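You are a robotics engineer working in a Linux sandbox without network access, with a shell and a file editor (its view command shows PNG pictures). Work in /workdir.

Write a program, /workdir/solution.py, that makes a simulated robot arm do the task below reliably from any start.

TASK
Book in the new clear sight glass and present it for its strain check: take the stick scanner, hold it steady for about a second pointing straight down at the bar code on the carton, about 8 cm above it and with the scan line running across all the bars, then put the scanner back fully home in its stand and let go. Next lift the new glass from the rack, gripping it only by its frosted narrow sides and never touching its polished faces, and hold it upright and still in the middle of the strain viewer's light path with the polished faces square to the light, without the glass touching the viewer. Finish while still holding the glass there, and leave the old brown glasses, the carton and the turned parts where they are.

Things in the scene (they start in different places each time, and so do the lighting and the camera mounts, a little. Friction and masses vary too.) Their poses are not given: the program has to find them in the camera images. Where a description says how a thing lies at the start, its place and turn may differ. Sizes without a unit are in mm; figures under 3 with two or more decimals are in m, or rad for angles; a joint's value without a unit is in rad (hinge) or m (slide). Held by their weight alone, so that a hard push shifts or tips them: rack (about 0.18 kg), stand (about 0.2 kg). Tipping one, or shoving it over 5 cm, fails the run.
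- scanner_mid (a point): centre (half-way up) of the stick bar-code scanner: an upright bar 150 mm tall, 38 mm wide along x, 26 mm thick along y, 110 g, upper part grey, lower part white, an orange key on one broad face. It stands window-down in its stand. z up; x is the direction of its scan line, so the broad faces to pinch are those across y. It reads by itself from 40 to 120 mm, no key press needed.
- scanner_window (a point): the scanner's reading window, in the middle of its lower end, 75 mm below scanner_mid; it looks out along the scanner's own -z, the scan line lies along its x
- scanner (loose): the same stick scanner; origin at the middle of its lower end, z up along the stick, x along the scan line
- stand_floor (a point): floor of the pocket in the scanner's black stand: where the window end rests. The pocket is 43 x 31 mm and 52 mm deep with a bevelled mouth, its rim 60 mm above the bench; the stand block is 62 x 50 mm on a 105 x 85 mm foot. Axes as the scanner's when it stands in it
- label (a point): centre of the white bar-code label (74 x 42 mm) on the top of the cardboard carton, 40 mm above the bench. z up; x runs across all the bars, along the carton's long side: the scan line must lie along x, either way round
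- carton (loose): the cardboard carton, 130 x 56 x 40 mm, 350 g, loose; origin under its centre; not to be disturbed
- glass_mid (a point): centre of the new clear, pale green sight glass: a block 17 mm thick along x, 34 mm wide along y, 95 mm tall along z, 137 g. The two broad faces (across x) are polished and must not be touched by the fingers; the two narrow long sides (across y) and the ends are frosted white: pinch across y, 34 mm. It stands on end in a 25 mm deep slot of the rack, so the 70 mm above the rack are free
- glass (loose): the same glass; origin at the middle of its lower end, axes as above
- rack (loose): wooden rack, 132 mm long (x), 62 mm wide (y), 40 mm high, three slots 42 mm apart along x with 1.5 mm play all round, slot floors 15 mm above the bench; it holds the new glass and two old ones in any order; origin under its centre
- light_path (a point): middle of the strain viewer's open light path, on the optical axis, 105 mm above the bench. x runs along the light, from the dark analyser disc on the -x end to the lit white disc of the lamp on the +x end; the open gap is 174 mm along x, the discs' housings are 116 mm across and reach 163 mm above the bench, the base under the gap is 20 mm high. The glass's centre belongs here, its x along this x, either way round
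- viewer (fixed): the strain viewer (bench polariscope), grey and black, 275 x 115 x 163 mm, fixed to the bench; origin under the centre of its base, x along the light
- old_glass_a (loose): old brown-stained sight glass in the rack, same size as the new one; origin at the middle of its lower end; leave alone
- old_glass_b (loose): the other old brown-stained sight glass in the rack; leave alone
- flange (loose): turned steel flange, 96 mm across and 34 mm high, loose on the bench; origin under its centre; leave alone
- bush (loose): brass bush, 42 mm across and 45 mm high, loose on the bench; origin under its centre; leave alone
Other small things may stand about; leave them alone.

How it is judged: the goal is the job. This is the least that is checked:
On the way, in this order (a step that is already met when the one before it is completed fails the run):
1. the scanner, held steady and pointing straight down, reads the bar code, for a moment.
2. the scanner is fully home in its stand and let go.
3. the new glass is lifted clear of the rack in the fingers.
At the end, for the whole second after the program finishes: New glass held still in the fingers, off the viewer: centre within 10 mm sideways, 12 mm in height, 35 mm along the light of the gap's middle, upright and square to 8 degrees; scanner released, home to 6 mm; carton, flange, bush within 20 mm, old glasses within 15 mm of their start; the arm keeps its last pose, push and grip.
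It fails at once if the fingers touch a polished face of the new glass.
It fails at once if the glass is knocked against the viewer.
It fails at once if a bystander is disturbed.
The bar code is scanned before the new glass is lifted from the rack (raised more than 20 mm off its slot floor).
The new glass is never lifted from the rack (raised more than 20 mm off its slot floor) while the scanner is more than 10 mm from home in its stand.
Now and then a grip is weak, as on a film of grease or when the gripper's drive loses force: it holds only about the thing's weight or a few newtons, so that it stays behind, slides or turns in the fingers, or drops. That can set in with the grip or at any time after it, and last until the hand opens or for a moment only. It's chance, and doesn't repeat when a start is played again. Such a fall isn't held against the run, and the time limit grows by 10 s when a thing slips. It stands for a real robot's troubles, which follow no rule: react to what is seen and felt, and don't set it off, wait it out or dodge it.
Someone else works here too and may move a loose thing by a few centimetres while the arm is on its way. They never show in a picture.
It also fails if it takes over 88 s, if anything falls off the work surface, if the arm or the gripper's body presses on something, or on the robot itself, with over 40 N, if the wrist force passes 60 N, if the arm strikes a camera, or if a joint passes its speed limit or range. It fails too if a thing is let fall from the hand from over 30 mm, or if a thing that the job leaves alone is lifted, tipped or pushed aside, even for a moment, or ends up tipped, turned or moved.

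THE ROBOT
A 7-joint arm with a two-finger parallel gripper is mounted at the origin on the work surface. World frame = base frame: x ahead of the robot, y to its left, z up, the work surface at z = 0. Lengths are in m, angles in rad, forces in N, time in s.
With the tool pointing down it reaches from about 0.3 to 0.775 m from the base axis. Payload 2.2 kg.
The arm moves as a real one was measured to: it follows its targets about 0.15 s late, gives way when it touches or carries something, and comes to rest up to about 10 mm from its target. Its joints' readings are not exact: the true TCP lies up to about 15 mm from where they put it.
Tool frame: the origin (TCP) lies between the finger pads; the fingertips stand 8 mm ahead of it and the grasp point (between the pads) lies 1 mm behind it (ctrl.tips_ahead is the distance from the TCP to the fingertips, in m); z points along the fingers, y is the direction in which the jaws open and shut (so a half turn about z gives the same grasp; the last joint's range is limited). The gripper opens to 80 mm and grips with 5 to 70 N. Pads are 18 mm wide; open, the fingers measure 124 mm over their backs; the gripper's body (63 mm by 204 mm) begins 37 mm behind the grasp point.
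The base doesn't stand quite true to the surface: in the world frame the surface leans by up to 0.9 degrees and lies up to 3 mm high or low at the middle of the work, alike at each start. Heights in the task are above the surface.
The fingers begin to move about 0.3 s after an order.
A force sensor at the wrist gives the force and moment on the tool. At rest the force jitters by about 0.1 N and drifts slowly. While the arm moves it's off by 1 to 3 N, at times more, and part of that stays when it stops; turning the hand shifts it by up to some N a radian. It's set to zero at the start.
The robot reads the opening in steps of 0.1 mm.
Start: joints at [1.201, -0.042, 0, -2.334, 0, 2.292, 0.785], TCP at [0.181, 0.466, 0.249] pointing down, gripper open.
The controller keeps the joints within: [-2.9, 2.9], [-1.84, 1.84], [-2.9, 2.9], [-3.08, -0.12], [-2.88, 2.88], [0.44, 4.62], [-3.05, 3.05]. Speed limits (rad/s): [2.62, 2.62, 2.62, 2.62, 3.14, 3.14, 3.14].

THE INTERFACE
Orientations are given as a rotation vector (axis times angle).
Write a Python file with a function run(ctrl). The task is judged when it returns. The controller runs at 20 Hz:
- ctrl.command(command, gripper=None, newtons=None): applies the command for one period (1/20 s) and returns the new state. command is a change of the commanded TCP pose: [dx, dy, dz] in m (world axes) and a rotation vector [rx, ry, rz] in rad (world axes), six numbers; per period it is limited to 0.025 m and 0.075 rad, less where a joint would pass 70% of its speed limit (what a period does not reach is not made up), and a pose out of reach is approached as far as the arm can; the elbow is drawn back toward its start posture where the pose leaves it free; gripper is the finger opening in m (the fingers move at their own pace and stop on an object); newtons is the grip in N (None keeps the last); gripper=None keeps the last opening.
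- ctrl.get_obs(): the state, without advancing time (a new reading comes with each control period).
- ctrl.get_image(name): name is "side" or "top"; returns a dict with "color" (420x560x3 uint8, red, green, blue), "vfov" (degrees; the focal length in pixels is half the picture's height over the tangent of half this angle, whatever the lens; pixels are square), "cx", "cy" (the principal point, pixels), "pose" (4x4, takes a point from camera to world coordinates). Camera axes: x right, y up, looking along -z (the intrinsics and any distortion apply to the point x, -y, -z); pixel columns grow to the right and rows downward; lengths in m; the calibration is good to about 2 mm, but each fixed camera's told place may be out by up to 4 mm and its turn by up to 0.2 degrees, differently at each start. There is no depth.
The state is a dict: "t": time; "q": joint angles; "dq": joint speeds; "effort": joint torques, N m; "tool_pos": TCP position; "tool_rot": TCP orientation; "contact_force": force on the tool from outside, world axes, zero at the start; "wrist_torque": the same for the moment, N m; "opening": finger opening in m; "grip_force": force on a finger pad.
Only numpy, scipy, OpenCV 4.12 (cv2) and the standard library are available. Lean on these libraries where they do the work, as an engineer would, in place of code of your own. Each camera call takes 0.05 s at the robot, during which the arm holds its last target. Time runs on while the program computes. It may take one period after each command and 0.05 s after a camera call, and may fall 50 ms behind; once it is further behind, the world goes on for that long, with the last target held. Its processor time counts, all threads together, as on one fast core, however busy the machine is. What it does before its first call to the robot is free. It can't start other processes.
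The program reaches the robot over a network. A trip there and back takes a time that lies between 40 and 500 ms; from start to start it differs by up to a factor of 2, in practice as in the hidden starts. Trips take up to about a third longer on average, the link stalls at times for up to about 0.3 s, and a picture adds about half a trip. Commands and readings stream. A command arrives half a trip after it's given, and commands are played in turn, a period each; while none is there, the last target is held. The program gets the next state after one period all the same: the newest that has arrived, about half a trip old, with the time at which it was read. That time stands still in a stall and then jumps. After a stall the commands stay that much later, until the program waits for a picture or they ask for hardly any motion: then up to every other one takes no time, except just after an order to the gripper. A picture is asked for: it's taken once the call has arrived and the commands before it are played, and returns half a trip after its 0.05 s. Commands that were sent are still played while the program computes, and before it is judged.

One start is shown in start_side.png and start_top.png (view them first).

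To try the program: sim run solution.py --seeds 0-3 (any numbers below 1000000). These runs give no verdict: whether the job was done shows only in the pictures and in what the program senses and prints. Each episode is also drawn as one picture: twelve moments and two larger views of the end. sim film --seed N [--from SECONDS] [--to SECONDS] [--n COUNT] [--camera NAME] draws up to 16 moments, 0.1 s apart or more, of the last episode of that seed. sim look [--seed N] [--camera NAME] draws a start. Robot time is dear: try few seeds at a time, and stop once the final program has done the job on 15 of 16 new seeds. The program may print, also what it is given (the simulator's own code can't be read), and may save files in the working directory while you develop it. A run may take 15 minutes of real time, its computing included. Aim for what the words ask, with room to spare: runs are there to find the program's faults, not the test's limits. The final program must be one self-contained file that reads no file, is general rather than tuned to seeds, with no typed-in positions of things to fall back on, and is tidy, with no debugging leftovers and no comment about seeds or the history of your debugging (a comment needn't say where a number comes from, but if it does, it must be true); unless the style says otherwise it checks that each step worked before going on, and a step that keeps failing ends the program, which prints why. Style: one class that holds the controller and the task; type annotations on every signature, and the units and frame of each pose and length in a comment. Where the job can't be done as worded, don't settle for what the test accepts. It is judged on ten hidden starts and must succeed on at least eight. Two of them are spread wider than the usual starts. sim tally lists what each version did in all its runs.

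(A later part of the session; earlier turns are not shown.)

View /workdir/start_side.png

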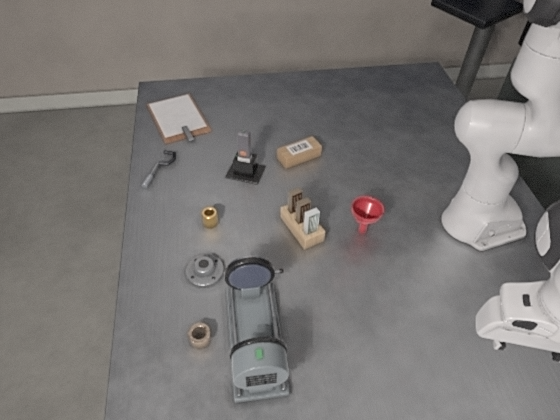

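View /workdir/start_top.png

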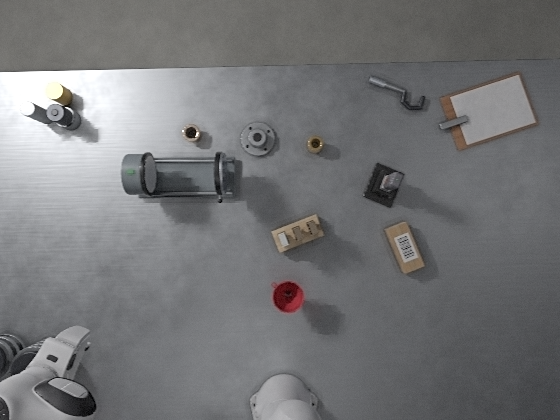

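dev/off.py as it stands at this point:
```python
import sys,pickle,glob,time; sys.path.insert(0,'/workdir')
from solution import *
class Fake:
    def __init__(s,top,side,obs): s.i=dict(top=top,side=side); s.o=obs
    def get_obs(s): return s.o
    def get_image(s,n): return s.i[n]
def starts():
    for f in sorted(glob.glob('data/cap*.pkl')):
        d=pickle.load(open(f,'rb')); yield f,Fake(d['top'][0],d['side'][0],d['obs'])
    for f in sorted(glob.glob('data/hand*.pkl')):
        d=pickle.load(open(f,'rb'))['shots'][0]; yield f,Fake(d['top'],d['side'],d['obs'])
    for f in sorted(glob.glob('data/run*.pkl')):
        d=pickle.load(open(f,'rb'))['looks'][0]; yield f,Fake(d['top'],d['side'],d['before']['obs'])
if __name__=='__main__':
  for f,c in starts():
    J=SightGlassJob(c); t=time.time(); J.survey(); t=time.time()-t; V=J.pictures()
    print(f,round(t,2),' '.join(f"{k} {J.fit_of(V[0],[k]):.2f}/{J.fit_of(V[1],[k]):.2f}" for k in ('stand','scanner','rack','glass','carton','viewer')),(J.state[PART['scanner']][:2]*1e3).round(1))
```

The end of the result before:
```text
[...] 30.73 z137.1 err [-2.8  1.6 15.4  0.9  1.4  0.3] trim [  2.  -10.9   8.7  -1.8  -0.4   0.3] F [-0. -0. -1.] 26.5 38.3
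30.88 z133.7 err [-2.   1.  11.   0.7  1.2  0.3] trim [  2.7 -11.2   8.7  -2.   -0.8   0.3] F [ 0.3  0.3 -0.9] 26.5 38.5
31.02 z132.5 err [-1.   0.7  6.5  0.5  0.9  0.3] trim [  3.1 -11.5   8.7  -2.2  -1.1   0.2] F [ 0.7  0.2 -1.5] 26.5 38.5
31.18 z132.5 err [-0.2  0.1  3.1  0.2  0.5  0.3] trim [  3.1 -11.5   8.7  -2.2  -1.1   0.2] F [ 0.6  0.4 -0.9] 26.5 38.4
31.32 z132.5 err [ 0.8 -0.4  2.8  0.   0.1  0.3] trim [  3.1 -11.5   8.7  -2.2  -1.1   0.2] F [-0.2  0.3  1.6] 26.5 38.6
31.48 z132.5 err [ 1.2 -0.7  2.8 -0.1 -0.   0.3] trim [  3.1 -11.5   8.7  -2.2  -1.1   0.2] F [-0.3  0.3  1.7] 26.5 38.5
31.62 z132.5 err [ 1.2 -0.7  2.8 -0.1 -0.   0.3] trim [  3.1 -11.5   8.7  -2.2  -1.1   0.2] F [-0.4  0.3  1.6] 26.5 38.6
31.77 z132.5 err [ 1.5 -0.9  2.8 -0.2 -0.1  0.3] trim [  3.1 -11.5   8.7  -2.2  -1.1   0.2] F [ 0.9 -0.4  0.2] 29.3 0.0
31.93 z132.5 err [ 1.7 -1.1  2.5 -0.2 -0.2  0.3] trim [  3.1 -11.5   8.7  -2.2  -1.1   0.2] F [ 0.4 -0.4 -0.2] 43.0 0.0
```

```bash
cd /workdir; cat > dev/idn.py <<'E'
from off import *
np.set_printoptions(precision=2,suppress=True,linewidth=220)
def jac(q):
    F=arm_frames(q); p=F[7][:3,3]
    return np.array([np.r_[np.cross(f[:3,2],p-f[:3,3]),f[:3,2]] for f in F[:7]]).T,F[7]
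def logs():
    for f in sorted(glob.glob('data/hand*.pkl')):
        yield f,[(o,pose(P,r)) for P,r,o in pickle.load(open(f,'rb'))['log']]
    for f in sorted(glob.glob('data/run*.pkl')):
        yield f,[(s[0],s[5] if len(s)>5 else displaced(s[1],s[3])) for s in pickle.load(open(f,'rb'))['steps']]
if __name__=='__main__':
  for f,L in logs():
    t=np.array([o['t'] for o,_ in L]); Q=np.array([o['q'] for o,_ in L]); V=np.array([o['dq'] for o,_ in L]); best=None
    JT=[jac(q) for q in Q]
    for d in (1,2,3,4):
        A=[];b=[]
        for k in range(6,len(L)-1):
            if abs(t[k+1]-t[k-6]-.35)>.01 or np.abs(V[k]).max()<.03: continue
            J,T=JT[k]; e=difference(L[k-d][1],T); acc=(V[k+1]-V[k-1])/.1; W=np.array([1,1,1,.3,.3,.3])[:,None]
            A.append(W*np.hstack([J*V[k],J*np.tanh(V[k]/.01),J*acc,J])); b.append(W[:,0]*e)
        A=np.vstack(A);b=np.concatenate(b); w=np.ones(len(b))
        for _ in range(5):
            x=np.linalg.solve(A.T@(w[:,None]*A)+1e-3*np.eye(28),A.T@(w*b)); w=1/(1+((A@x-b)/.0015)**2)
        r=np.median(abs(A@x-b))
        if d==1: print(f,'d',d,round(r*1e3,2),'lag',x[:7],'fric deg',x[7:14]/DEG,'acc',x[14:21]*100,'bias',x[21:]/DEG)
  L=dict(logs())['data/run450619.pkl']
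  for k,(o,S) in enumerate(L):
    if 41<o['t']<42.5 or 27.3<o['t']<29.6:
        J,T=jac(o['q']); print(round(o['t'],2),np.linalg.pinv(J)@difference(L[k-1][1],T)/DEG,o['dq']/DEG)
E
python3 dev/idn.py
```

```text
data/hand0.pkl d 1 1.69 lag [0.12 0.19 0.15 0.19 0.15 0.25 0.19] fric deg [0.07 0.34 0.04 0.25 0.91 0.95 0.88] acc [1.05 1.63 1.07 1.14 1.65 1.29 1.21] bias [-1.66 -0.51  1.53 -0.44 -0.36  0.5   0.36]
data/hand440410.pkl d 1 2.47 lag [0.13 0.19 0.15 0.19 0.09 0.2  0.19] fric deg [0.16 0.42 0.06 0.3  1.01 1.16 1.26] acc [1.29 1.78 1.38 1.36 1.95 2.03 1.63] bias [-2.46 -0.37  2.44 -0.18 -0.48 -0.05  0.5 ]
data/hand457112.pkl d 1 1.6 lag [0.12 0.18 0.14 0.18 0.12 0.21 0.18] fric deg [0.05 0.31 0.05 0.18 1.07 1.19 1.09] acc [1.15 1.38 0.93 1.03 1.24 1.84 1.14] bias [-0.3  -0.07  0.15  0.27 -0.07 -0.25 -0.01]
data/hand457298.pkl d 1 2.08 lag [0.14 0.18 0.15 0.19 0.07 0.22 0.19] fric deg [0.1  0.47 0.06 0.22 0.99 1.16 1.13] acc [1.28 1.82 1.22 1.5  0.97 2.21 1.54] bias [-1.54 -0.29  1.4  -0.18 -0.1   0.04  0.05]
data/hand466311.pkl d 1 1.68 lag [0.12 0.17 0.15 0.17 0.1  0.21 0.18] fric deg [0.11 0.35 0.04 0.22 1.01 1.26 0.96] acc [1.03 1.41 1.   1.11 0.84 2.06 1.15] bias [-0.87 -0.44  0.72 -0.29 -0.12  0.1  -0.01]
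data/hand466509.pkl d 1 1.77 lag [0.11 0.17 0.15 0.17 0.09 0.18 0.18] fric deg [0.14 0.41 0.08 0.23 0.99 1.31 0.87] acc [1.07 1.77 0.93 1.45 1.34 2.47 1.15] bias [-1.73 -0.52  1.63 -0.41 -0.32  0.09  0.3 ]
data/run435282.pkl d 1 1.87 lag [0.16 0.2  0.17 0.2  0.2  0.24 0.2 ] fric deg [0.17 0.15 0.22 0.03 1.11 0.78 1.29] acc [1.32 1.41 1.36 1.12 1.15 1.56 1.34] bias [-0.15 -0.05  0.1   0.17 -0.21 -0.18  0.08]
data/run450619.pkl d 1 1.81 lag [0.15 0.2  0.14 0.2  0.21 0.24 0.19] fric deg [0.16 0.17 0.27 0.04 0.74 0.92 1.12] acc [1.07 1.46 1.23 1.03 0.84 1.79 1.29] bias [-0.26 -0.11  0.23  0.08 -0.31 -0.08  0.07]
27.32 [-0.69 -0.38  0.53 -1.29  1.13  2.06 -0.83] [-0.2   0.06  0.21 -3.33 -0.06  3.18  0.03]
27.38 [-0.67 -0.25  0.51 -0.98  1.04  1.84 -0.86] [-0.4  -0.    0.34 -4.66 -0.02  4.15  0.02]
27.43 [-0.63 -0.11  0.49 -0.62  0.95  1.58 -0.89] [-0.53 -0.03  0.4  -4.24  0.03  3.87 -0.05]
27.48 [-0.6   0.03  0.46 -0.29  0.85  1.34 -0.92] [-0.6  -0.08  0.5  -2.8   0.    2.86 -0.05]
27.52 [-0.56  0.16  0.43 -0.02  0.75  1.14 -0.94] [-0.51 -0.05  0.62 -1.15  0.    1.64 -0.06]
27.57 [-0.53  0.3   0.4   0.19  0.65  0.99 -0.97] [-0.45  0.02  0.6  -0.06  0.03  0.67  0.07]
27.62 [-0.5   0.43  0.37  0.38  0.54  0.85 -0.99] [-0.44  0.04  0.61  0.02 -0.01  0.81 -0.04]
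27.68 [-0.46  0.57  0.33  0.56  0.44  0.72 -1.02] [-0.21 -0.01  0.42  0.05  0.01 -0.01  0.01]
27.73 [-0.43  0.7   0.3   0.75  0.33  0.61 -1.04] [-0.22  0.02  0.22 -0.14 -0.05  0.04 -0.03]
27.77 [-0.4   0.83  0.27  0.94  0.24  0.49 -1.07] [-0.06 -0.04  0.02 -0.33 -0.07 -0.04 -0.06]
27.82 [-0.37  0.97  0.24  1.14  0.14  0.38 -1.09] [-0.06  0.    0.07 -0.28  0.09  0.07  0.03]
27.88 [-0.34  1.1   0.21  1.34  0.05  0.27 -1.12] [ 0.08  0.01  0.06 -0.23 -0.04  0.05  0.01]
27.93 [-0.32  1.23  0.18  1.53 -0.05  0.16 -1.15] [ 0.01  0.13  0.05 -0.01 -0.07 -0.09 -0.02]
27.98 [-0.29  1.36  0.14  1.72 -0.14  0.04 -1.18] [ 0.01  0.22  0.1   0.01  0.1  -0.05  0.02]
28.02 [-0.26  1.47  0.11  1.91 -0.24 -0.07 -1.21] [-0.09  0.5   0.02 -0.01 -0.01  0.02 -0.02]
28.07 [-0.23  1.57  0.08  2.1  -0.34 -0.18 -1.23] [-0.09  0.7   0.09 -0.09  0.06 -0.   -0.02]
28.12 [-0.2   1.66  0.05  2.29 -0.43 -0.3  -1.26] [-0.04  0.83  0.04  0.03  0.01  0.07 -0.04]
28.18 [-0.17  1.74  0.02  2.48 -0.53 -0.41 -1.29] [-0.07  0.85 -0.01  0.02 -0.14 -0.    0.06]
28.23 [-0.14  1.81 -0.01  2.67 -0.62 -0.53 -1.31] [-0.01  0.84 -0.04  0.08  0.06  0.01 -0.11]
28.27 [-0.11  1.89 -0.05  2.86 -0.71 -0.64 -1.33] [ 0.01  0.98 -0.09  0.2  -0.05 -0.08 -0.42]
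28.32 [-0.08  1.94 -0.08  3.02 -0.81 -0.75 -1.33] [ 0.02  1.15 -0.01  0.95  0.01 -0.01 -0.78]
28.38 [-0.05  1.98 -0.12  3.14 -0.89 -0.87 -1.31] [ 0.06  1.5  -0.03  1.78  0.03 -0.04 -0.96]
28.42 [-0.01  2.01 -0.16  3.25 -0.98 -0.98 -1.3 ] [-0.    1.77  0.01  2.27  0.02  0.01 -0.97]
28.42 [ 0.02  2.1  -0.19  3.42 -1.08 -1.1  -1.31] [-0.    1.77  0.01  2.27  0.02  0.01 -0.97]
28.42 [ 0.02  2.1  -0.19  3.42 -1.08 -1.1  -1.31] [-0.    1.77  0.01  2.27  0.02  0.01 -0.97]
28.42 [ 0.02  2.1  -0.19  3.42 -1.08 -1.1  -1.31] [-0.    1.77  0.01  2.27  0.02  0.01 -0.97]
28.42 [ 0.02  2.1  -0.19  3.42 -1.08 -1.1  -1.31] [-0.    1.77  0.01  2.27  0.02  0.01 -0.97]
28.42 [ 0.02  2.1  -0.19  3.42 -1.08 -1.1  -1.31] [-0.    1.77  0.01  2.27  0.02  0.01 -0.97]
28.73 [-0.05  1.46 -0.11  2.55 -0.71 -1.11 -1.07] [ 0.04  2.08 -0.07  3.21 -1.94 -0.02 -0.53]
28.77 [-0.04  1.38 -0.11  2.48 -0.69 -1.22 -1.03] [-0.05  1.78 -0.01  2.75 -1.37 -0.   -0.35]
28.82 [-0.04  1.31 -0.11  2.42 -0.68 -1.34 -0.99] [-0.01  1.51  0.05  2.29 -1.29 -0.02 -0.38]
28.88 [-0.03  1.23 -0.11  2.36 -0.67 -1.46 -0.96] [-0.07  1.24  0.01  1.98 -1.1   0.   -0.2 ]
28.93 [-0.02  1.17 -0.12  2.31 -0.67 -1.57 -0.93] [-0.12  0.87  0.02  1.31 -0.7   0.01 -0.16]
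28.98 [-0.01  1.12 -0.13  2.28 -0.67 -1.69 -0.9 ] [ 0.05  0.52  0.03  0.92 -0.66  0.06 -0.04]
29.02 [-0.    1.07 -0.13  2.25 -0.67 -1.8  -0.87] [ 0.02  0.39 -0.04  0.74 -0.81 -0.03 -0.08]
29.07 [ 0.01  1.04 -0.13  2.23 -0.66 -1.92 -0.84] [ 0.05  0.21 -0.01  0.62 -0.9   0.08  0.03]
29.12 [ 0.01  1.01 -0.13  2.21 -0.65 -2.03 -0.81] [ 0.01 -0.11 -0.01  0.39 -0.79 -0.07  0.02]
29.18 [ 0.01  0.98 -0.13  2.2  -0.63 -2.15 -0.79] [ 0.08 -0.03  0.06  0.38 -0.7  -0.   -0.07]
29.23 [ 0.02  0.96 -0.13  2.18 -0.62 -2.26 -0.76] [-0.03 -0.11  0.02  0.31 -0.68  0.01 -0.01]
29.27 [ 0.02  0.93 -0.13  2.17 -0.61 -2.38 -0.73] [ 0.06 -0.    0.01  0.21 -0.52  0.03  0.04]
29.32 [ 0.03  0.91 -0.13  2.16 -0.6  -2.5  -0.7 ] [ 0.05  0.01  0.06  0.11 -0.55 -0.06  0.02]
29.38 [ 0.03  0.9  -0.13  2.14 -0.59 -2.57 -0.67] [ 0.01 -0.01  0.06  0.13 -0.4  -0.12 -0.04]
29.43 [ 0.03  0.91 -0.13  2.11 -0.57 -2.59 -0.65] [ 0.    0.04  0.11  0.19 -0.42 -1.   -0.01]
29.48 [ 0.03  0.95 -0.13  2.06 -0.56 -2.54 -0.62] [ 0.03  0.    0.14  0.3  -0.32 -1.59  0.02]
29.52 [ 0.04  1.   -0.13  2.   -0.55 -2.43 -0.59] [-0.01 -0.01  0.04  0.44 -0.19 -1.97 -0.06]
29.57 [ 0.04  1.06 -0.14  1.93 -0.55 -2.29 -0.56] [ 0.01  0.06 -0.    0.2  -0.19 -1.8   0.02]
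41.01 [-0.3   0.82  0.2   0.67  0.13  0.95 -0.72] [ 0.72  0.03 -0.76 -0.04  0.71 -0.01 -0.38]
41.06 [-0.3   0.82  0.2   0.67  0.13  0.95 -0.72] [ 0.68  0.04 -0.76  0.02  0.64 -0.01 -0.33]
41.11 [-0.3   0.82  0.2   0.67  0.13  0.95 -0.72] [ 0.63  0.04 -0.78  0.02  0.67 -0.01 -0.45]
41.16 [-0.3   0.82  0.2   0.67  0.13  0.95 -0.72] [ 0.67  0.04 -0.68  0.04  0.68 -0.03 -0.39]
41.21 [-0.3   0.82  0.2   0.66  0.13  0.95 -0.72] [ 0.59  0.05 -0.76  0.07  0.61  0.01 -0.4 ]
41.26 [-0.31  0.74  0.21  0.65  0.14  0.89 -0.72] [ 0.62  0.06 -0.69 -0.04  0.6   0.03 -0.46]
41.31 [-0.32  0.54  0.22  0.63  0.16  0.71 -0.74] [ 0.66  0.05 -0.63  0.08  0.59  0.09 -0.37]
41.36 [-0.33  0.22  0.25  0.58  0.19  0.44 -0.76] [ 0.59  0.05 -0.58  0.12  0.55  0.06 -0.35]
41.41 [-0.35 -0.18  0.27  0.53  0.22  0.08 -0.79] [ 0.55  0.07 -0.68  0.33  0.56 -0.11 -0.53]
41.46 [-0.37 -0.65  0.3   0.44  0.26 -0.33 -0.82] [ 0.53  0.03 -0.55  1.13  0.59  0.03 -0.5 ]
41.51 [-0.39 -1.16  0.33  0.28  0.3  -0.78 -0.84] [ 0.45 -0.03 -0.44  2.54  0.65  0.05 -0.57]
41.56 [-0.41 -1.7   0.36  0.08  0.34 -1.26 -0.86] [ 0.4   0.01 -0.21  2.71  0.79 -0.19 -0.7 ]
41.61 [-0.42 -2.21  0.38 -0.13  0.37 -1.74 -0.88] [ 0.38 -1.4  -0.28  2.43  0.88  0.04 -0.72]
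41.66 [-0.43 -2.61  0.39 -0.32  0.4  -2.23 -0.9 ] [ 0.28 -3.89 -0.26  1.63  0.86 -0.04 -0.69]
41.71 [-0.44 -2.85  0.41 -0.45  0.42 -2.7  -0.92] [ 0.26 -6.51 -0.18  0.58  0.83 -0.47 -0.67]
41.76 [-0.44 -2.9   0.41 -0.54  0.45 -3.04 -0.93] [ 0.32 -8.8  -0.21 -0.06  0.82 -4.59 -0.62]
41.81 [-0.43 -2.78  0.41 -0.6   0.46 -3.13 -0.94] [  0.32 -10.09  -0.23   0.07   0.85  -8.39  -0.67]
41.86 [-0.42 -2.51  0.39 -0.65  0.47 -2.98 -0.94] [  0.46 -10.49  -0.25   0.03   0.8  -10.55  -0.5 ]
41.91 [-0.41 -2.13  0.37 -0.7   0.46 -2.65 -0.94] [  0.57  -9.77  -0.22   0.01   0.8  -10.38  -0.44]
41.96 [-0.4  -1.68  0.35 -0.68  0.45 -2.22 -0.93] [ 0.55 -8.05 -0.33  0.05  0.71 -7.94 -0.38]
42.01 [-0.39 -1.32  0.33 -0.67  0.44 -1.84 -0.93] [ 0.69 -5.77 -0.33  0.02  0.66 -7.48 -0.32]
42.06 [-0.39 -1.1   0.32 -0.65  0.42 -1.51 -0.93] [ 0.68 -3.22 -0.49 -0.45  0.58 -5.49 -0.29]
42.11 [-0.39 -1.    0.31 -0.62  0.42 -1.32 -0.93] [ 0.63 -0.87 -0.6  -0.8   0.44 -2.22 -0.27]
42.16 [-0.39 -0.99  0.31 -0.57  0.42 -1.27 -0.93] [ 0.58 -0.05 -0.53 -1.56  0.27 -0.34 -0.17]
```

```bash
cd /workdir; cat > dev/idn2.py <<'E'
from idn import *
L=dict(logs())['data/run450619.pkl']
for k,(o,S) in enumerate(L):
    if (41<o['t']<42.2 or 27.3<o['t']<29.6) and k%2==0:
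        J,T=jac(o['q']); print(round(o['t'],2),difference(L[k-1][1],T)*np.repeat([1e3,57],3),o['effort'],o['dq']/DEG)
print(o['q'])
for k,(o,S) in enumerate(L):
    if k%25==0: print(round(o['t'],1),o['q']/DEG,o['dq']/DEG)
E
python3 dev/idn2.py
```

```text
27.32 [ 0.65 -0.65 -2.47  0.42 -1.65 -0.02] [ -1.71 -48.43   0.4   21.89   1.3    3.26  -0.06] [-0.2   0.06  0.21 -3.33 -0.06  3.18  0.03]
27.43 [ 1.84 -1.59 -1.21  0.3  -1.48  0.16] [ -1.53 -49.54   0.52  23.07   1.28   3.38  -0.08] [-0.53 -0.03  0.4  -4.24  0.03  3.87 -0.05]
27.52 [ 2.84 -2.41 -0.42  0.19 -1.27  0.35] [ -1.46 -49.93   0.56  23.16   1.24   3.4   -0.07] [-0.51 -0.05  0.62 -1.15  0.    1.64 -0.06]
27.62 [ 3.21 -3.05 -1.04  0.09 -1.01  0.52] [ -1.5  -49.76   0.55  22.88   1.2    3.32  -0.06] [-0.44  0.04  0.61  0.02 -0.01  0.81 -0.04]
27.73 [ 3.54 -3.74 -1.77 -0.01 -0.77  0.69] [ -1.52 -48.79   0.53  22.57   1.03   3.25  -0.11] [-0.22  0.02  0.22 -0.14 -0.05  0.04 -0.03]
27.82 [ 4.05 -4.53 -2.31 -0.13 -0.57  0.86] [ -1.49 -48.25   0.56  22.64   0.82   3.21  -0.18] [-0.06  0.    0.07 -0.28  0.09  0.07  0.03]
27.93 [ 4.54 -5.35 -2.83 -0.24 -0.37  1.02] [ -1.42 -47.82   0.56  22.73   0.62   3.12  -0.21] [ 0.01  0.13  0.05 -0.01 -0.07 -0.09 -0.02]
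28.02 [ 5.03 -6.17 -3.07 -0.36 -0.19  1.18] [ -1.35 -47.69   0.56  23.02   0.42   3.11  -0.25] [-0.09  0.5   0.02 -0.01 -0.01  0.02 -0.02]
28.12 [ 5.62 -7.02 -2.72 -0.51 -0.05  1.35] [ -1.25 -47.88   0.54  23.48   0.23   3.12  -0.32] [-0.04  0.83  0.04  0.03  0.01  0.07 -0.04]
28.23 [ 6.29 -7.92 -1.94 -0.68  0.06  1.52] [ -1.16 -48.04   0.55  23.97   0.05   3.09  -0.37] [-0.01  0.84 -0.04  0.08  0.06  0.01 -0.11]
28.32 [ 6.85 -8.73 -1.12 -0.83  0.18  1.64] [ -1.1  -48.07   0.52  24.15  -0.13   3.04  -0.37] [ 0.02  1.15 -0.01  0.95  0.01 -0.01 -0.78]
28.42 [ 6.9  -9.22 -0.53 -0.96  0.35  1.71] [ -1.05 -48.01   0.49  24.06  -0.3    2.89  -0.38] [-0.    1.77  0.01  2.27  0.02  0.01 -0.97]
28.42 [ 7.12 -9.59 -0.44 -1.02  0.43  1.78] [ -1.05 -48.01   0.49  24.06  -0.3    2.89  -0.38] [-0.    1.77  0.01  2.27  0.02  0.01 -0.97]
28.42 [ 7.12 -9.59 -0.44 -1.02  0.43  1.78] [ -1.05 -48.01   0.49  24.06  -0.3    2.89  -0.38] [-0.    1.77  0.01  2.27  0.02  0.01 -0.97]
28.73 [ 4.48 -6.79  0.54 -0.58  0.42  1.33] [ -0.79 -48.45   0.49  24.09  -0.3    2.45  -0.38] [ 0.04  2.08 -0.07  3.21 -1.94 -0.02 -0.53]
28.82 [ 3.48 -5.94  1.02 -0.45  0.59  1.24] [ -0.74 -48.56   0.49  24.1   -0.31   2.38  -0.36] [-0.01  1.51  0.05  2.29 -1.29 -0.02 -0.38]
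28.93 [ 2.57 -5.16  1.46 -0.32  0.75  1.17] [ -0.73 -48.58   0.52  24.03  -0.29   2.3   -0.37] [-0.12  0.87  0.02  1.31 -0.7   0.01 -0.16]
29.02 [ 1.82 -4.56  1.83 -0.22  0.91  1.11] [ -0.66 -48.67   0.55  24.11  -0.29   2.17  -0.37] [ 0.02  0.39 -0.04  0.74 -0.81 -0.03 -0.08]
29.12 [ 1.15 -3.91  1.96 -0.09  1.07  1.05] [ -0.57 -48.63   0.56  24.09  -0.29   2.01  -0.36] [ 0.01 -0.11 -0.01  0.39 -0.79 -0.07  0.02]
29.23 [ 0.48 -3.28  1.97  0.04  1.24  0.99] [ -0.52 -48.67   0.55  24.04  -0.31   1.85  -0.33] [-0.03 -0.11  0.02  0.31 -0.68  0.01 -0.01]
29.32 [-0.17 -2.7   2.04  0.17  1.39  0.92] [ -0.47 -48.79   0.57  24.06  -0.3    1.67  -0.32] [ 0.05  0.01  0.06  0.11 -0.55 -0.06  0.02]
29.43 [-0.64 -2.28  1.44  0.27  1.5   0.85] [ -0.44 -48.99   0.55  24.08  -0.3    1.63  -0.32] [ 0.    0.04  0.11  0.19 -0.42 -1.   -0.01]
29.52 [-0.83 -2.08 -0.21  0.3   1.52  0.79] [ -0.41 -49.07   0.56  24.07  -0.3    1.64  -0.28] [-0.01 -0.01  0.04  0.44 -0.19 -1.97 -0.06]
41.01 [ 5.59 -1.38 -2.44  0.1  -0.81  0.48] [  0.93 -38.03   0.21  18.5    1.25   3.13  -0.37] [ 0.72  0.03 -0.76 -0.04  0.71 -0.01 -0.38]
41.11 [ 5.58 -1.38 -2.44  0.1  -0.81  0.48] [  0.93 -38.01   0.2   18.47   1.24   3.11  -0.37] [ 0.63  0.04 -0.78  0.02  0.67 -0.01 -0.45]
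41.21 [ 5.57 -1.42 -2.43  0.1  -0.81  0.48] [  0.94 -38.02   0.18  18.47   1.25   3.12  -0.38] [ 0.59  0.05 -0.76  0.07  0.61  0.01 -0.4 ]
41.31 [ 5.56 -1.36 -0.23  0.1  -0.81  0.49] [  0.94 -38.18   0.15  18.53   1.23   3.12  -0.37] [ 0.66  0.05 -0.63  0.08  0.59  0.09 -0.37]
41.41 [ 5.43 -1.33  5.4   0.1  -0.8   0.49] [  0.95 -39.67   0.18  19.24   1.25   3.15  -0.37] [ 0.55  0.07 -0.68  0.33  0.56 -0.11 -0.53]
41.51 [ 4.32 -1.16 12.41  0.1  -0.68  0.48] [  0.94 -41.94   0.19  19.77   1.26   2.95  -0.38] [ 0.45 -0.03 -0.44  2.54  0.65  0.05 -0.57]
41.61 [ 1.62 -0.82 18.87  0.12 -0.35  0.47] [  0.93 -44.42   0.18  20.56   1.24   2.67  -0.38] [ 0.38 -1.4  -0.28  2.43  0.88  0.04 -0.72]
41.71 [-2.15 -0.3  21.67  0.19  0.29  0.46] [  0.96 -44.56   0.16  20.53   1.26   2.01  -0.37] [ 0.26 -6.51 -0.18  0.58  0.83 -0.47 -0.67]
41.81 [-5.42  0.26 19.27  0.29  0.92  0.46] [  0.99 -43.16   0.14  19.99   1.26   1.92  -0.37] [  0.32 -10.09  -0.23   0.07   0.85  -8.39  -0.67]
41.91 [-7.35  0.63 12.7   0.37  1.18  0.46] [  0.96 -41.25   0.03  19.01   1.26   1.86  -0.37] [  0.57  -9.77  -0.22   0.01   0.8  -10.38  -0.44]
42.01 [-7.3   0.59  5.96  0.4   1.14  0.47] [  0.93 -39.45  -0.03  17.68   1.27   1.52  -0.37] [ 0.69 -5.77 -0.33  0.02  0.66 -7.48 -0.32]
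42.11 [-6.24  0.37  3.83  0.38  0.9   0.47] [  0.9  -39.87  -0.07  18.04   1.25   1.63  -0.37] [ 0.63 -0.87 -0.6  -0.8   0.44 -2.22 -0.27]
[ 0.51  0.55  0.07 -1.82 -0.05  2.39 -0.26]
2.2 [  68.81   -2.43    0.01 -133.86    0.    131.34   45.  ] [-0.02 -0.01 -0.02 -0.01 -0.   -0.17 -0.06]
3.4 [  48.49  -13.33  -20.48 -148.15   -6.52  133.92    7.13] [-30.65   0.05 -30.21   0.01  -6.63   7.44 -61.53]
4.7 [  19.52   13.98  -28.16 -121.35    7.73  134.9   -46.3 ] [-9.28 -0.1  11.06  1.58  0.   -1.33 -0.04]
6.2 [  -0.25   22.09  -24.25 -110.7    10.88  132.53  -25.48] [-23.41  22.22  -2.87  28.76  11.12  -9.1   42.3 ]
7.4 [-17.58  36.47 -18.85 -88.21  13.63 123.64   3.32] [-8.35 -0.02  7.56  5.16 -6.1  -4.59  4.23]
9.4 [-24.93  37.18 -11.06 -85.33   7.61 122.02   6.21] [-3.28  3.88  4.34 -0.05 -3.59  0.02  1.6 ]
10.7 [-28.29  41.38  -6.74 -85.84   4.76 127.76   7.67] [-1.95  0.02  2.5  -0.19 -1.81  0.84  0.93]
12.3 [-30.14  40.88  -4.42 -86.69   2.97 128.44   8.54] [-1.01 -0.49  1.25 -0.32 -0.96 -0.01  0.65]
13.6 [-31.12  40.41  -3.14 -87.14   2.05 128.54   9.09] [-0.43 -0.65  1.19 -0.28 -0.17  0.01  0.36]
14.8 [-31.6   35.52  -2.58 -87.19   1.3  124.78   9.41] [ -0.23  -6.52   0.42   0.72  -0.43 -10.36   0.27]
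16.4 [-31.94  31.05  -2.23 -82.61   0.9  114.84   9.61] [-0.25 -0.5   0.95 -0.   -0.77 -3.33 -0.02]
17.7 [ -28.97   -6.27    4.36 -134.52   -0.37  126.59   -6.93] [ 0.06 -0.58  0.16 -7.39 -0.   10.01 -3.12]
19.5 [ -28.21   -4.61    3.6  -136.52   -0.37  133.33   -9.05] [ 0.87  0.09  0.06  0.01 -0.06 -0.01 -0.03]
20.8 [ -27.34   -4.37    3.09 -136.16   -0.78  133.33   -8.45] [ 0.58  0.54 -0.34  0.35 -1.41 -0.08  2.55]
22.0 [ -26.73   -4.27    2.51 -135.78   -1.18  132.2    -7.65] [ 0.4   0.02 -0.31 -0.03 -0.06  0.03 -0.02]
23.7 [ -26.37   -3.72    1.32 -132.28   -1.29  129.8    -6.63] [-0.12 11.47 -8.07 18.72 -0.84 -0.77  9.43]
25.0 [-30.21  33.85  -3.85 -80.05  -0.66 114.6   10.45] [-0.    8.91  0.18  4.07  0.09 -0.21  2.7 ]
26.2 [-31.27  37.7   -2.76 -80.74   0.4  119.29  11.02] [-2.27 -1.97  2.33 -3.16  2.41  4.21  0.03]
28.0 [-32.33  36.26  -1.63 -84.76   0.96 122.24  11.02] [-0.09  0.5   0.02 -0.01 -0.01  0.02 -0.02]
29.3 [-32.33  37.69  -1.62 -83.     0.03 122.24  10.6 ] [ 0.06 -0.    0.01  0.21 -0.52  0.03  0.04]
30.5 [-32.33  40.11  -1.58 -82.93  -0.11 122.09  10.61] [-0.05  2.82  0.01 -0.04  0.01  2.74 -0.04]
31.8 [-32.33  42.22  -1.53 -83.78  -0.12 126.9   10.6 ] [ 0.16  0.02  0.14 -0.66 -0.25  2.73 -0.05]
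33.0 [-32.33  41.14  -1.53 -83.13  -0.12 127.11  10.61] [ -0.02 -12.13  -0.02   3.46   0.1   -6.15   0.07]
34.7 [-29.51  28.45   5.12 -98.51  -3.95 127.08  -4.72] [  7.62 -24.08  14.35 -39.69  -7.2   13.46 -40.25]
36.0 [ -20.88   16.33   12.21 -121.53   -7.11  137.76  -36.57] [ 5.89 12.19 -6.73 -7.03 -3.07 18.79  0.01]
37.6 [ -16.36   20.1     7.77 -121.86   -6.88  142.69  -37.5 ] [ 2.41  6.38 -2.52 -1.13  2.61  6.92 -1.31]
38.8 [ -13.56   25.46    4.79 -121.94   -5.2   148.56  -38.3 ] [ 1.87  0.13 -1.88  0.08  0.98 -0.   -0.74]
40.5 [ -11.89   25.83    3.17 -121.68   -3.98  148.56  -39.02] [ 0.93  0.04 -0.95 -0.01  0.77  0.04 -0.53]
41.7 [ -11.02   25.41    2.35 -121.1    -3.13  148.56  -39.64] [ 0.26 -6.51 -0.18  0.58  0.83 -0.47 -0.67]
43.4 [ -10.5    12.81    2.02 -119.42   -2.22  134.87  -40.27] [  0.37 -21.17   0.02   6.35   1.21 -27.33  -0.76]
44.6 [   4.72    8.11   10.72 -118.13   -1.59  127.58  -26.7 ] [29.18  3.32 14.81  6.04 -0.54  0.03 29.39]
45.9 [  22.6    27.17   10.92 -103.31   -5.85  129.15  -13.84] [ 5.45 15.29 -6.57 -2.96 -0.88 18.07 -0.02]
47.1 [  27.28   32.17    5.88 -103.39   -5.87  136.17  -13.42] [ 3.6  -0.01 -3.24  1.38 -0.05  0.84  2.15]
48.8 [  28.57   31.95    4.32 -103.7    -3.8   136.89  -13.57] [-0.08 -1.49 -0.33 -2.04  2.17  0.64 -3.61]
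```

```bash
cd /workdir; export OMP_NUM_THREADS=1; cat > dev/idn3.py <<'E'
from idn import *
def qcmd(L,gam):
    q0=np.array([1.201,-0.042,0,-2.334,0,2.292,0.785]); q=q0.copy(); out=[]
    for o,S in L:
        J,T=jac(q); P=np.linalg.pinv(J); q=q+gam*(np.eye(7)-P@J)@(q0-q)
        for _ in range(2):
            J,T=jac(q); q=q+np.linalg.pinv(J)@difference(S,T)
        out.append(q)
    return np.array(out)
def grav(q):
    F=arm_frames(q); A=np.zeros((7,28))
    for j in range(7):
        for i in range(j+1):
            z=F[i][:3,2]; A[i,4*j]=np.cross(z,F[j][:3,3]-F[i][:3,3])[2]*9.81; A[i,4*j+1:4*j+4]=np.cross(z,F[j][:3,:3].T)[:,2]*9.81
    return A
def robust(A,b,s):
    w=np.ones(len(b))
    for _ in range(8):
        x=np.linalg.solve(A.T@(w[:,None]*A)+1e-7*np.eye(A.shape[1]),A.T@(w*b)); w=1/(1+((A@x-b)/s)**2)
    return x,np.median(abs(A@x-b))
if __name__=='__main__':
 for f,L in list(logs())[-3:]:
  t=np.array([o['t'] for o,_ in L]); Q=np.array([o['q'] for o,_ in L]); V=np.array([o['dq'] for o,_ in L]); E=np.array([o['effort'] for o,_ in L])
  G=[grav(q) for q in Q]; JJ=[jac(q)[0] for q in Q]; ks=[k for k in range(8,len(L)-1) if abs(t[k+1]-t[k-6]-.35)<.01]
  res=[]
  for gam in (.015,.02,.025,.03):
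    C=qcmd(L,gam)
    for d in (1,1.5,2,2.5,3):
        A=[]
        for k in ks:
            a=int(d); dl=(C[k-a]*(1-d+a)+C[k-a-1]*(d-a))-Q[k]; Jt,Jr=JJ[k][:3],JJ[k][3:]
            A.append(np.c_[np.diag(dl),Jt.T@Jt@dl,Jr.T@Jr@dl,-np.diag(V[k]),-Jt.T@Jt@V[k],-Jr.T@Jr@V[k],np.eye(7),G[k]])
        x,r=robust(np.vstack(A),E[ks].ravel(),.1); res.append((r,gam,d,x))
  r,gam,d,x=min(res,key=lambda a:a[0]); print(f,r,gam,d,'K',x[:9],'D',x[9:18],'bias',x[18:25])
  tau=E-np.array([g@x[25:] for g in G])-x[18:25]
  for i in range(7):
    print(i+1,[ (round(float(np.median(tau[m,i])),2) if m.sum()>3 else None) for lo,hi in ((-20,-6),(-6,-2),(-2,-.4),(.4,2),(2,6),(6,20)) for m in [(V[:,i]/DEG>lo)&(V[:,i]/DEG<hi)]])
E
python3 dev/idn3.py
```

```text
data/hand466509.pkl 0.22544300417440943 0.03 2.5 K [ 1.06 40.96  2.25 40.73 -0.59 15.62  0.21 18.26  3.85] D [ 2.92  2.33 -2.07  5.71 -3.12  1.69 -0.07 -6.66  0.21] bias [ -0.92   2.39   1.15 -56.05  -0.01 -65.65   0.09]
1 [-0.37, -0.29, -0.33, 2.21, 2.05, 1.6]
2 [-1.26, -1.07, -0.77, 2.55, 2.35, 3.08]
3 [-2.66, -1.92, -1.9, -0.78, -0.7, -0.85]
4 [-0.93, -0.73, -0.74, 0.8, 1.03, 0.94]
5 [None, -0.27, -0.06, 0.48, 0.46, 0.25]
6 [-0.94, -0.86, -0.89, 0.62, 0.57, 0.5]
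7 [-0.41, -0.45, -0.45, 0.28, 0.26, 0.23]
data/run435282.pkl 0.35940149353442247 0.02 2 K [  1.69  64.31   4.29  19.96  -0.36  15.34   3.35 127.69   0.01] D [ 0.5  10.35  0.91  4.17 -1.36  0.76 -0.21  4.06 -0.05] bias [  0.25 -19.56   0.76  18.83  -0.01  -5.35   0.39]
1 [-1.31, -1.55, -1.6, 0.86, 0.85, 1.13]
2 [-0.28, -0.93, 1.21, 2.3, 4.45, 3.63]
3 [-2.44, -1.41, -1.61, -0.98, -1.19, -0.45]
4 [-2.17, -1.42, -1.42, 0.11, 0.19, 0.46]
5 [-0.29, -0.28, -0.24, 1.23, 0.49, 1.38]
6 [-1.19, -1.31, -1.29, 0.31, 0.27, 0.14]
7 [-0.7, -0.75, -0.76, -0.01, 0.0, 0.02]
data/run450619.pkl 0.2804094172642223 0.03 3 K [ 2.43 34.94  0.33 20.5   0.27 21.34  1.01 31.25  2.82] D [  4.44   2.64   3.73   3.04  -3.95   0.33  -0.37 -12.52   0.11] bias [ -1.27 -18.66  -0.73  24.32   5.06  19.39   0.23]
1 [0.02, -0.25, -0.26, 2.21, 2.28, 2.21]
2 [-1.27, -0.71, -0.61, 2.93, 2.85, 2.61]
3 [-0.53, 0.19, -0.21, -0.21, -0.33, 1.19]
4 [-1.21, -0.98, -1.01, 0.83, 0.58, 0.8]
5 [-0.18, -0.14, -0.39, 0.29, 1.11, 1.66]
6 [-1.44, -1.31, -1.39, 0.31, 0.34, 0.52]
7 [-0.55, -0.6, -0.59, 0.14, 0.13, 0.13]
```

```bash
cd /workdir; export OMP_NUM_THREADS=1; cat > dev/idn4.py <<'E'
from idn3 import *
from scipy.optimize import least_squares
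D=[]
for f,L in logs():
  t=np.array([o['t'] for o,_ in L]); V=np.array([o['dq'] for o,_ in L])
  for k in range(8,len(L)-1):
    if abs(t[k+1]-t[k-6]-.35)<.01 and np.abs(V[k-3:k+2]).max()<.3 and np.linalg.norm(difference(L[k][1],L[k-4][1])[:3])<.012:
        o=L[k][0]; J,T=jac(o['q']); D.append((J,grav(o['q']),o['effort'],V[k],difference(L[k-2][1],T),difference(L[k-1][1],L[k-3][1])/.1))
J,G,E,V,e,vc=map(np.array,zip(*D)); print(len(J))
U,s,Vt=np.linalg.svd(G.reshape(-1,28),full_matrices=False); nb=(s>1e-6*s[0]).sum(); G=G@Vt[:nb].T
g0=np.linalg.lstsq(G.reshape(-1,nb),E.ravel(),rcond=None)[0]
JT=J.transpose(0,2,1); Wt=np.array([1,1,1,.2,.2,.2])*1e3
def res(p):
    K=np.diag(p[:7])+JT@(np.repeat(p[7:9],3)[:,None]*J); Dm=np.diag(p[9:16])+JT@(np.repeat(p[16:18],3)[:,None]*J)
    tau=E-G@p[26:]-p[19:26]+(Dm@V[...,None])[...,0]
    return np.r_[(((J@np.linalg.solve(K,tau[...,None]))[...,0]-e+p[18]*vc)*Wt).ravel(),(p[:18]/p0[:18]-1)*3,p[19:26]*3]
p0=np.r_[40,30,50,25,35,25,10,400,15,4,6,5,5,3,2,1,37,2,0,np.zeros(7),g0]
r=least_squares(res,p0,loss='soft_l1',f_scale=.4,x_scale='jac'); p=r.x
print('K',p[:9],'D',p[9:18],'delay',p[18],'bias',p[19:26],np.median(abs(r.fun)))
tau=E-G@p[26:]-p[19:26]
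for i in range(7):
    print(i+1,[ (np.percentile(tau[m,i],[20,50,80]).round(2).tolist() if m.sum()>3 else None) for lo,hi in ((-20,-2),(-2,-.4),(.4,2),(2,20)) for m in [(V[:,i]/DEG>lo)&(V[:,i]/DEG<hi)]])
np.save('data/arm.npy',p)
E
python3 dev/idn4.py
```

```text
1221
K [ 58.65  47.35  49.    33.25  35.02  23.51  10.94 572.3   12.45] D [10.52  7.57  5.99  4.91  4.13  3.65  0.96 23.71  2.15] delay 0.08403424730572968 bias [ 0.61  0.51  0.31 -0.15 -0.02  0.14  0.04] 0.3193317629416599
1 [[-2.16, -1.93, -1.56], [-2.2, -2.06, -1.95], [0.14, 0.34, 0.52], [0.38, 0.49, 1.1]]
2 [[-3.15, -2.4, -1.07], [-3.36, -2.56, -2.23], [0.01, 0.22, 0.82], [-0.61, 0.16, 0.62]]
3 [[-1.44, -1.22, -0.96], [-1.47, -1.34, -1.24], [-0.07, 0.09, 0.25], [-0.07, 0.22, 0.5]]
4 [[0.23, 0.53, 0.93], [-0.1, 0.24, 0.6], [1.22, 1.48, 1.83], [1.14, 1.27, 1.58]]
5 [[-1.07, -1.04, -0.99], [-1.06, -1.04, -0.95], [0.73, 0.74, 0.75], [0.75, 0.8, 0.97]]
6 [[-0.77, -0.73, -0.67], [-0.76, -0.73, -0.67], [0.96, 1.03, 1.12], [1.0, 1.05, 1.14]]
7 [[-0.42, -0.41, -0.4], [-0.42, -0.41, -0.4], [0.33, 0.33, 0.34], [0.31, 0.32, 0.34]]
```

```bash
cd /workdir; export OMP_NUM_THREADS=1; cat > dev/armsim.py <<'E'
from idn import *
p=np.load('data/arm.npy'); Q0=np.array([1.201,-0.042,0,-2.334,0,2.292,0.785])
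MS=[4.97,.647,3.229,3.588,1.226,1.667,1.47]; CM=np.array([(0.0039,0.0021,-0.0476),(-0.0031,-0.0287,0.0035),(0.0275,0.0393,-0.0665),(-0.0532,0.1044,0.0275),(-0.012,0.041,-0.0384),(0.060,-0.014,-0.0105),(0.0105,-0.004,0.1)])
def mass(q):
    F=arm_frames(q); M=np.diag([.3,.3,.3,.3,.1,.1,.1]); Z=np.array([f[:3,2] for f in F[:7]]); O=np.array([f[:3,3] for f in F[:7]])
    for j in range(7):
        m=(np.arange(7)<=j)[:,None]; Jv=np.cross(Z,apply(F[j],CM[j])-O)*m; M+=MS[j]*Jv@Jv.T+.01*(Z*m)@(Z*m).T
    return M
class Arm:
    def __init__(s,scale=1.,delay=1,gam=.025,seed=None):
        s.q=Q0.copy(); s.v=np.zeros(7); s.qc=Q0.copy(); s.T=jac(Q0)[1]; s.t=0; s.gam=gam; s.load=0; s.op=.08
        s.f=np.array([1.2,1.35,.7,.65,.88,.87,.37])*scale; s.b=np.array([-.85,-1.15,-.6,.9,-.15,.15,-.04]); s.hist=[s.o()]*(delay+1); s.delay=delay; s.lam=np.zeros(7); s.true=[]
        if seed is not None: r=np.random.default_rng(seed); s.f*=r.uniform(.85,1.15,7); s.b+=r.normal(size=7)*.15*s.f
    def o(s):
        T=jac(s.q)[1]; return dict(t=s.t,q=s.q.copy(),dq=s.v.copy(),tool_pos=T[:3,3],tool_rot=Rotation.from_matrix(T[:3,:3]).as_rotvec(),contact_force=np.zeros(3),opening=s.op,grip_force=0,effort=np.zeros(7))
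    def get_obs(s): return s.hist[-1-s.delay]
    def command(s,c,g=None,n=None):
        s.T=displaced(s.T,np.array(c)); old=s.qc.copy(); J,T=jac(s.qc); s.qc=s.qc+s.gam*(np.eye(7)-np.linalg.pinv(J)@J)@(Q0-s.qc)
        for _ in range(2): J,T=jac(s.qc); s.qc=s.qc+np.linalg.pinv(J)@difference(s.T,T)
        J=jac(s.q)[0]; K=np.diag(p[:7])+J.T@(np.repeat(p[7:9],3)[:,None]*J); D=np.diag(p[9:16])+J.T@(np.repeat(p[16:18],3)[:,None]*J); M=mass(s.q); dt=.005
        A=np.linalg.inv(M+dt*D)
        for k in range(10):
            v=A@(M@s.v+dt*(K@(old+(s.qc-old)*(k+1)/10-s.q)-s.b-J[2]*s.load+s.lam))
            for _ in range(5):
                for i in range(7):
                    l=min(max(s.lam[i]-v[i]/A[i,i]/dt,-s.f[i]),s.f[i]); v+=A[:,i]*dt*(l-s.lam[i]); s.lam[i]=l
            s.v=v; s.q=s.q+dt*v
        s.t+=.05; s.hist.append(s.o()); return s.get_obs()
if __name__=='__main__':
    L=dict(logs())['data/run450619.pkl']; A=Arm(); errs=[]
    for k,(o,S) in enumerate(L):
        m=A.command(difference(S,A.T)); errs.append((m['tool_pos']-o['tool_pos'])*1e3)
        if (41<o['t']<42.2 or 27.3<o['t']<31) and k%3==0: print(round(o['t'],2),(S[:3,3]-o['tool_pos'])*1e3,(S[:3,3]-m['tool_pos'])*1e3)
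    print(np.median(np.abs(errs),0))
E
python3 dev/armsim.py
```

```text
27.43 [ 2.03 -1.9  -1.77] [ 1.58 -4.03  0.15]
27.57 [ 3.31 -3.05 -1.  ] [ 2.56 -4.73 -0.4 ]
27.73 [ 3.76 -4.07 -2.13] [ 3.59 -5.46 -0.79]
27.88 [ 4.55 -5.29 -2.89] [ 4.25 -5.92 -1.29]
28.02 [ 5.27 -6.54 -3.35] [ 4.06 -5.82 -1.31]
28.18 [ 6.19 -7.88 -2.5 ] [ 3.66 -5.64 -0.49]
28.32 [ 7.12 -9.13 -1.09] [ 3.26 -5.4   0.37]
28.42 [ 7.12 -9.59 -0.44] [ 2.49 -4.64  0.61]
28.42 [ 7.12 -9.59 -0.44] [ 1.66 -3.78  0.65]
28.77 [ 3.85 -6.36  1.  ] [ 1.42 -3.8   1.32]
28.93 [ 2.35 -5.05  1.67] [ 0.9  -3.14  1.78]
29.07 [ 1.22 -4.06  2.14] [ 0.15 -2.4   2.24]
29.23 [ 0.2  -3.06  2.12] [-0.6  -1.82  2.84]
29.38 [-0.7  -2.26  1.45] [-1.13 -1.5   2.68]
29.52 [-1.06 -1.9  -1.37] [-1.26 -1.55  0.42]
29.68 [-0.84 -1.99 -5.66] [-1.26 -1.79 -3.07]
29.82 [-0.51 -2.21 -9.81] [-0.86 -1.98 -4.95]
29.98 [  0.23  -2.64 -11.83] [ 0.19 -2.64 -5.24]
30.12 [  1.63  -3.49 -12.76] [ 1.62 -3.69 -5.81]
30.15 [  2.02  -3.71 -19.3 ] [ 2.46 -4.28 -6.82]
30.43 [  4.44  -5.16 -14.44] [ 2.93 -4.53 -6.93]
30.57 [  5.14  -5.56 -16.  ] [ 3.03 -4.5  -5.93]
30.73 [  5.58  -5.83 -14.38] [ 2.87 -4.45 -4.56]
30.88 [ 5.33 -5.53 -9.98] [ 2.57 -4.24 -3.19]
41.06 [ 5.59 -1.4  -2.43] [ 4.35 -3.16 -0.71]
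41.21 [ 5.58 -1.41 -1.85] [ 4.34 -3.12 -0.09]
41.36 [ 5.52 -1.34  5.47] [ 3.83 -2.93  6.88]
41.51 [ 4.2  -1.13 16.67] [ 0.63 -2.56 15.91]
41.66 [-0.66 -0.52 24.67] [-4.31 -2.42 18.31]
41.81 [-6.26  0.39 20.91] [-7.8  -2.75 12.63]
41.96 [-7.42  0.62  8.87] [-5.57 -2.1   5.04]
42.11 [-6.24  0.37  3.83] [-3.04 -1.47  4.42]
[1.53 1.61 1.79]
```

```bash
cd /workdir; export OMP_NUM_THREADS=1; cat > dev/tune.py <<'E'
from armsim import *
from multiprocessing import Pool
KQ=np.array([55,45,49,32,35,24,11.]); KX=np.repeat([570,12.5],3); F=np.array([1.2,1.35,.7,.65,.88,.87,.37]); B=np.array([-.85,-1.15,-.6,.9,-.15,.15,-.04])
class C:
    def __init__(s,A,P):
        s.A=A; s.P=P; s.obs=A.get_obs(); s.sent=A.T.copy(); s.goal=A.T.copy(); s.u=B.copy(); s.vel=np.zeros(6); s.q=[np.zeros(6)]; s.log=[]; s.s=np.zeros(7)
    def step(s,integ=None,servo=True):
        P=s.P; J,T=jac(s.obs['q']); Pi=np.linalg.pinv(J); K=np.diag(KQ)+J.T@(KX[:,None]*J); Ki=np.linalg.inv(K); err=difference(s.goal,T)
        if servo:
            band=F/np.diag(K); v=Pi@s.vel+P['null']*(np.eye(7)-Pi@J)@(Q0-s.obs['q'])
            s.s=np.tanh((Pi@err+P['lead']*v)/(P['zone']*band))
            if integ is not None: s.u=np.clip(s.u+P['ki']*(P['dec']*np.diag(K)*(Pi@integ@err)+(1-P['dec'])*K@Pi@integ@err),B-2*F,B+2*F)
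            ch=difference(displaced(s.goal,J@Ki@(s.u+P['comp']*F*s.s)),s.sent)
        else: ch=np.zeros(6)
        s.sent=displaced(s.sent,ch); s.q.append(ch); s.obs=s.A.command(s.q.pop(0)); s.log.append(difference(jac(s.A.q)[1],s.goal))
    def move(s,goal,speed):
        start,path=s.goal,difference(goal,s.goal); l,a=np.linalg.norm(path[:3]),np.linalg.norm(path[3:]); dur=max(l/speed,a/.85,np.sqrt(l/.2),.2); g=None
        if speed<=.06: g=np.eye(6); g[:3,:3]-=np.outer(path[:3],path[:3])/l**2
        s.log=[]
        for x in np.linspace(0,1,int(dur/.05)+2)[1:]:
            s.goal=displaced(start,path*x*x*(3-2*x)); s.vel=path*6*x*(1-x)/dur; s.step(g)
        for _ in range(5): s.step()
        return np.array(s.log)
    def settle(s,tol=.0008):
        s.log=[];calm=0
        for k in range(50):
            s.step(np.eye(6)); e=difference(s.goal,jac(s.obs['q'])[1]); calm=calm+1 if np.linalg.norm(e[:3])<tol and np.linalg.norm(e[3:])<tol/.1 else 0
            if calm>=3: break
        for _ in range(10): s.step(servo=False)
        return k*.05,np.linalg.norm(s.log[-1][:3])*1e3
def trial(a):
    P,seed=a; r=np.random.default_rng(seed); A=Arm(scale=r.uniform(.85,1.35),delay=2,seed=seed); c=C(A,P); out=[]
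    for x,y,z,yaw in ((r.uniform(.45,.63),-.3,.135,r.uniform(-.6,.6)),(r.uniform(.42,.6),0,.087,1.57+r.uniform(-.6,.6))):
        G=pose((x,y,z),(0,0,yaw))@DOWN; A.load=0
        c.move(raised(G,.055),.3); c.settle(.003); c.move(G,.06); t1,e1=c.settle()
        A.load=1.2; L=c.move(raised(G,.06),P.get('v',.04)); lift=np.linalg.norm(L[:,:2],axis=1).max()*1e3
        c.move(pose((-.1,-.1,.12))@G,.3); c.move(raised(G,.1),.3); c.settle(.003); c.move(raised(G,.057),.06); t2,e2=c.settle(); L=c.move(G,.035)
        out.append([t1,e1,lift,t2,e2,np.linalg.norm(L[:,:2],axis=1).max()*1e3])
    return np.array(out)
if __name__=='__main__':
  base=dict(comp=.9,zone=.3,lead=.3,ki=.05,dec=1,null=.4)
  with Pool(4) as pl:
    for ch in eval(sys.argv[1]):
        R=np.vstack(pl.map(trial,[({**base,**ch},s) for s in range(8)])); print(ch,R.mean(0),R.max(0),flush=True)
E
time python3 dev/tune.py "[dict(comp=0,dec=0,ki=.11),{},dict(comp=1.1),dict(comp=.7),dict(zone=.15),dict(zone=.6),dict(ki=.02),dict(ki=.1),dict(dec=0),dict(lead=.6),dict(lead=.1),dict(null=0)]"
```

```text
{'comp': 0, 'dec': 0, 'ki': 0.11} [1.55 0.87 6.08 1.77 1.25 3.52] [2.45 1.89 9.03 2.45 2.87 5.73]
{} [1.26 0.7  3.25 1.07 0.74 1.95] [2.45 1.57 4.45 2.45 1.86 4.36]
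{'comp': 1.1} [1.41 0.82 2.94 1.03 1.01 1.86] [2.45 2.7  4.74 2.4  2.06 4.67]
{'comp': 0.7} [1.19 0.81 3.61 1.46 0.73 2.29] [2.45 2.19 5.25 2.45 1.38 4.7 ]
{'zone': 0.15} [1.25 0.75 3.19 0.8  0.83 2.06] [2.45 1.43 4.71 2.1  2.06 4.37]
{'zone': 0.6} [1.28 0.67 3.22 1.22 0.8  1.81] [2.45 1.35 4.57 2.45 1.84 3.93]
{'ki': 0.02} [1.02 0.7  2.96 1.31 0.89 2.31] [2.45 1.48 4.2  2.45 1.46 4.28]
{'ki': 0.1} [2.42 5.14 5.32 2.34 3.26 3.94] [2.45 9.61 7.48 2.45 6.56 6.1 ]
{'dec': 0} [1.07 0.54 3.05 0.8  0.5  1.61] [2.45 1.13 4.35 2.45 1.11 4.43]
{'lead': 0.6} [1.21 0.72 3.26 0.98 0.78 1.87] [2.45 1.59 4.57 2.45 1.91 3.17]
{'lead': 0.1} [1.27 0.67 3.04 1.02 0.81 1.88] [2.45 1.4  4.82 2.45 1.73 4.26]
{'null': 0} [1.93 1.14 2.97 1.5  1.27 2.22] [2.45 2.16 4.77 2.45 2.51 4.19]

real	1m35.033s
user	5m33.767s
sys	0m0.246s
```

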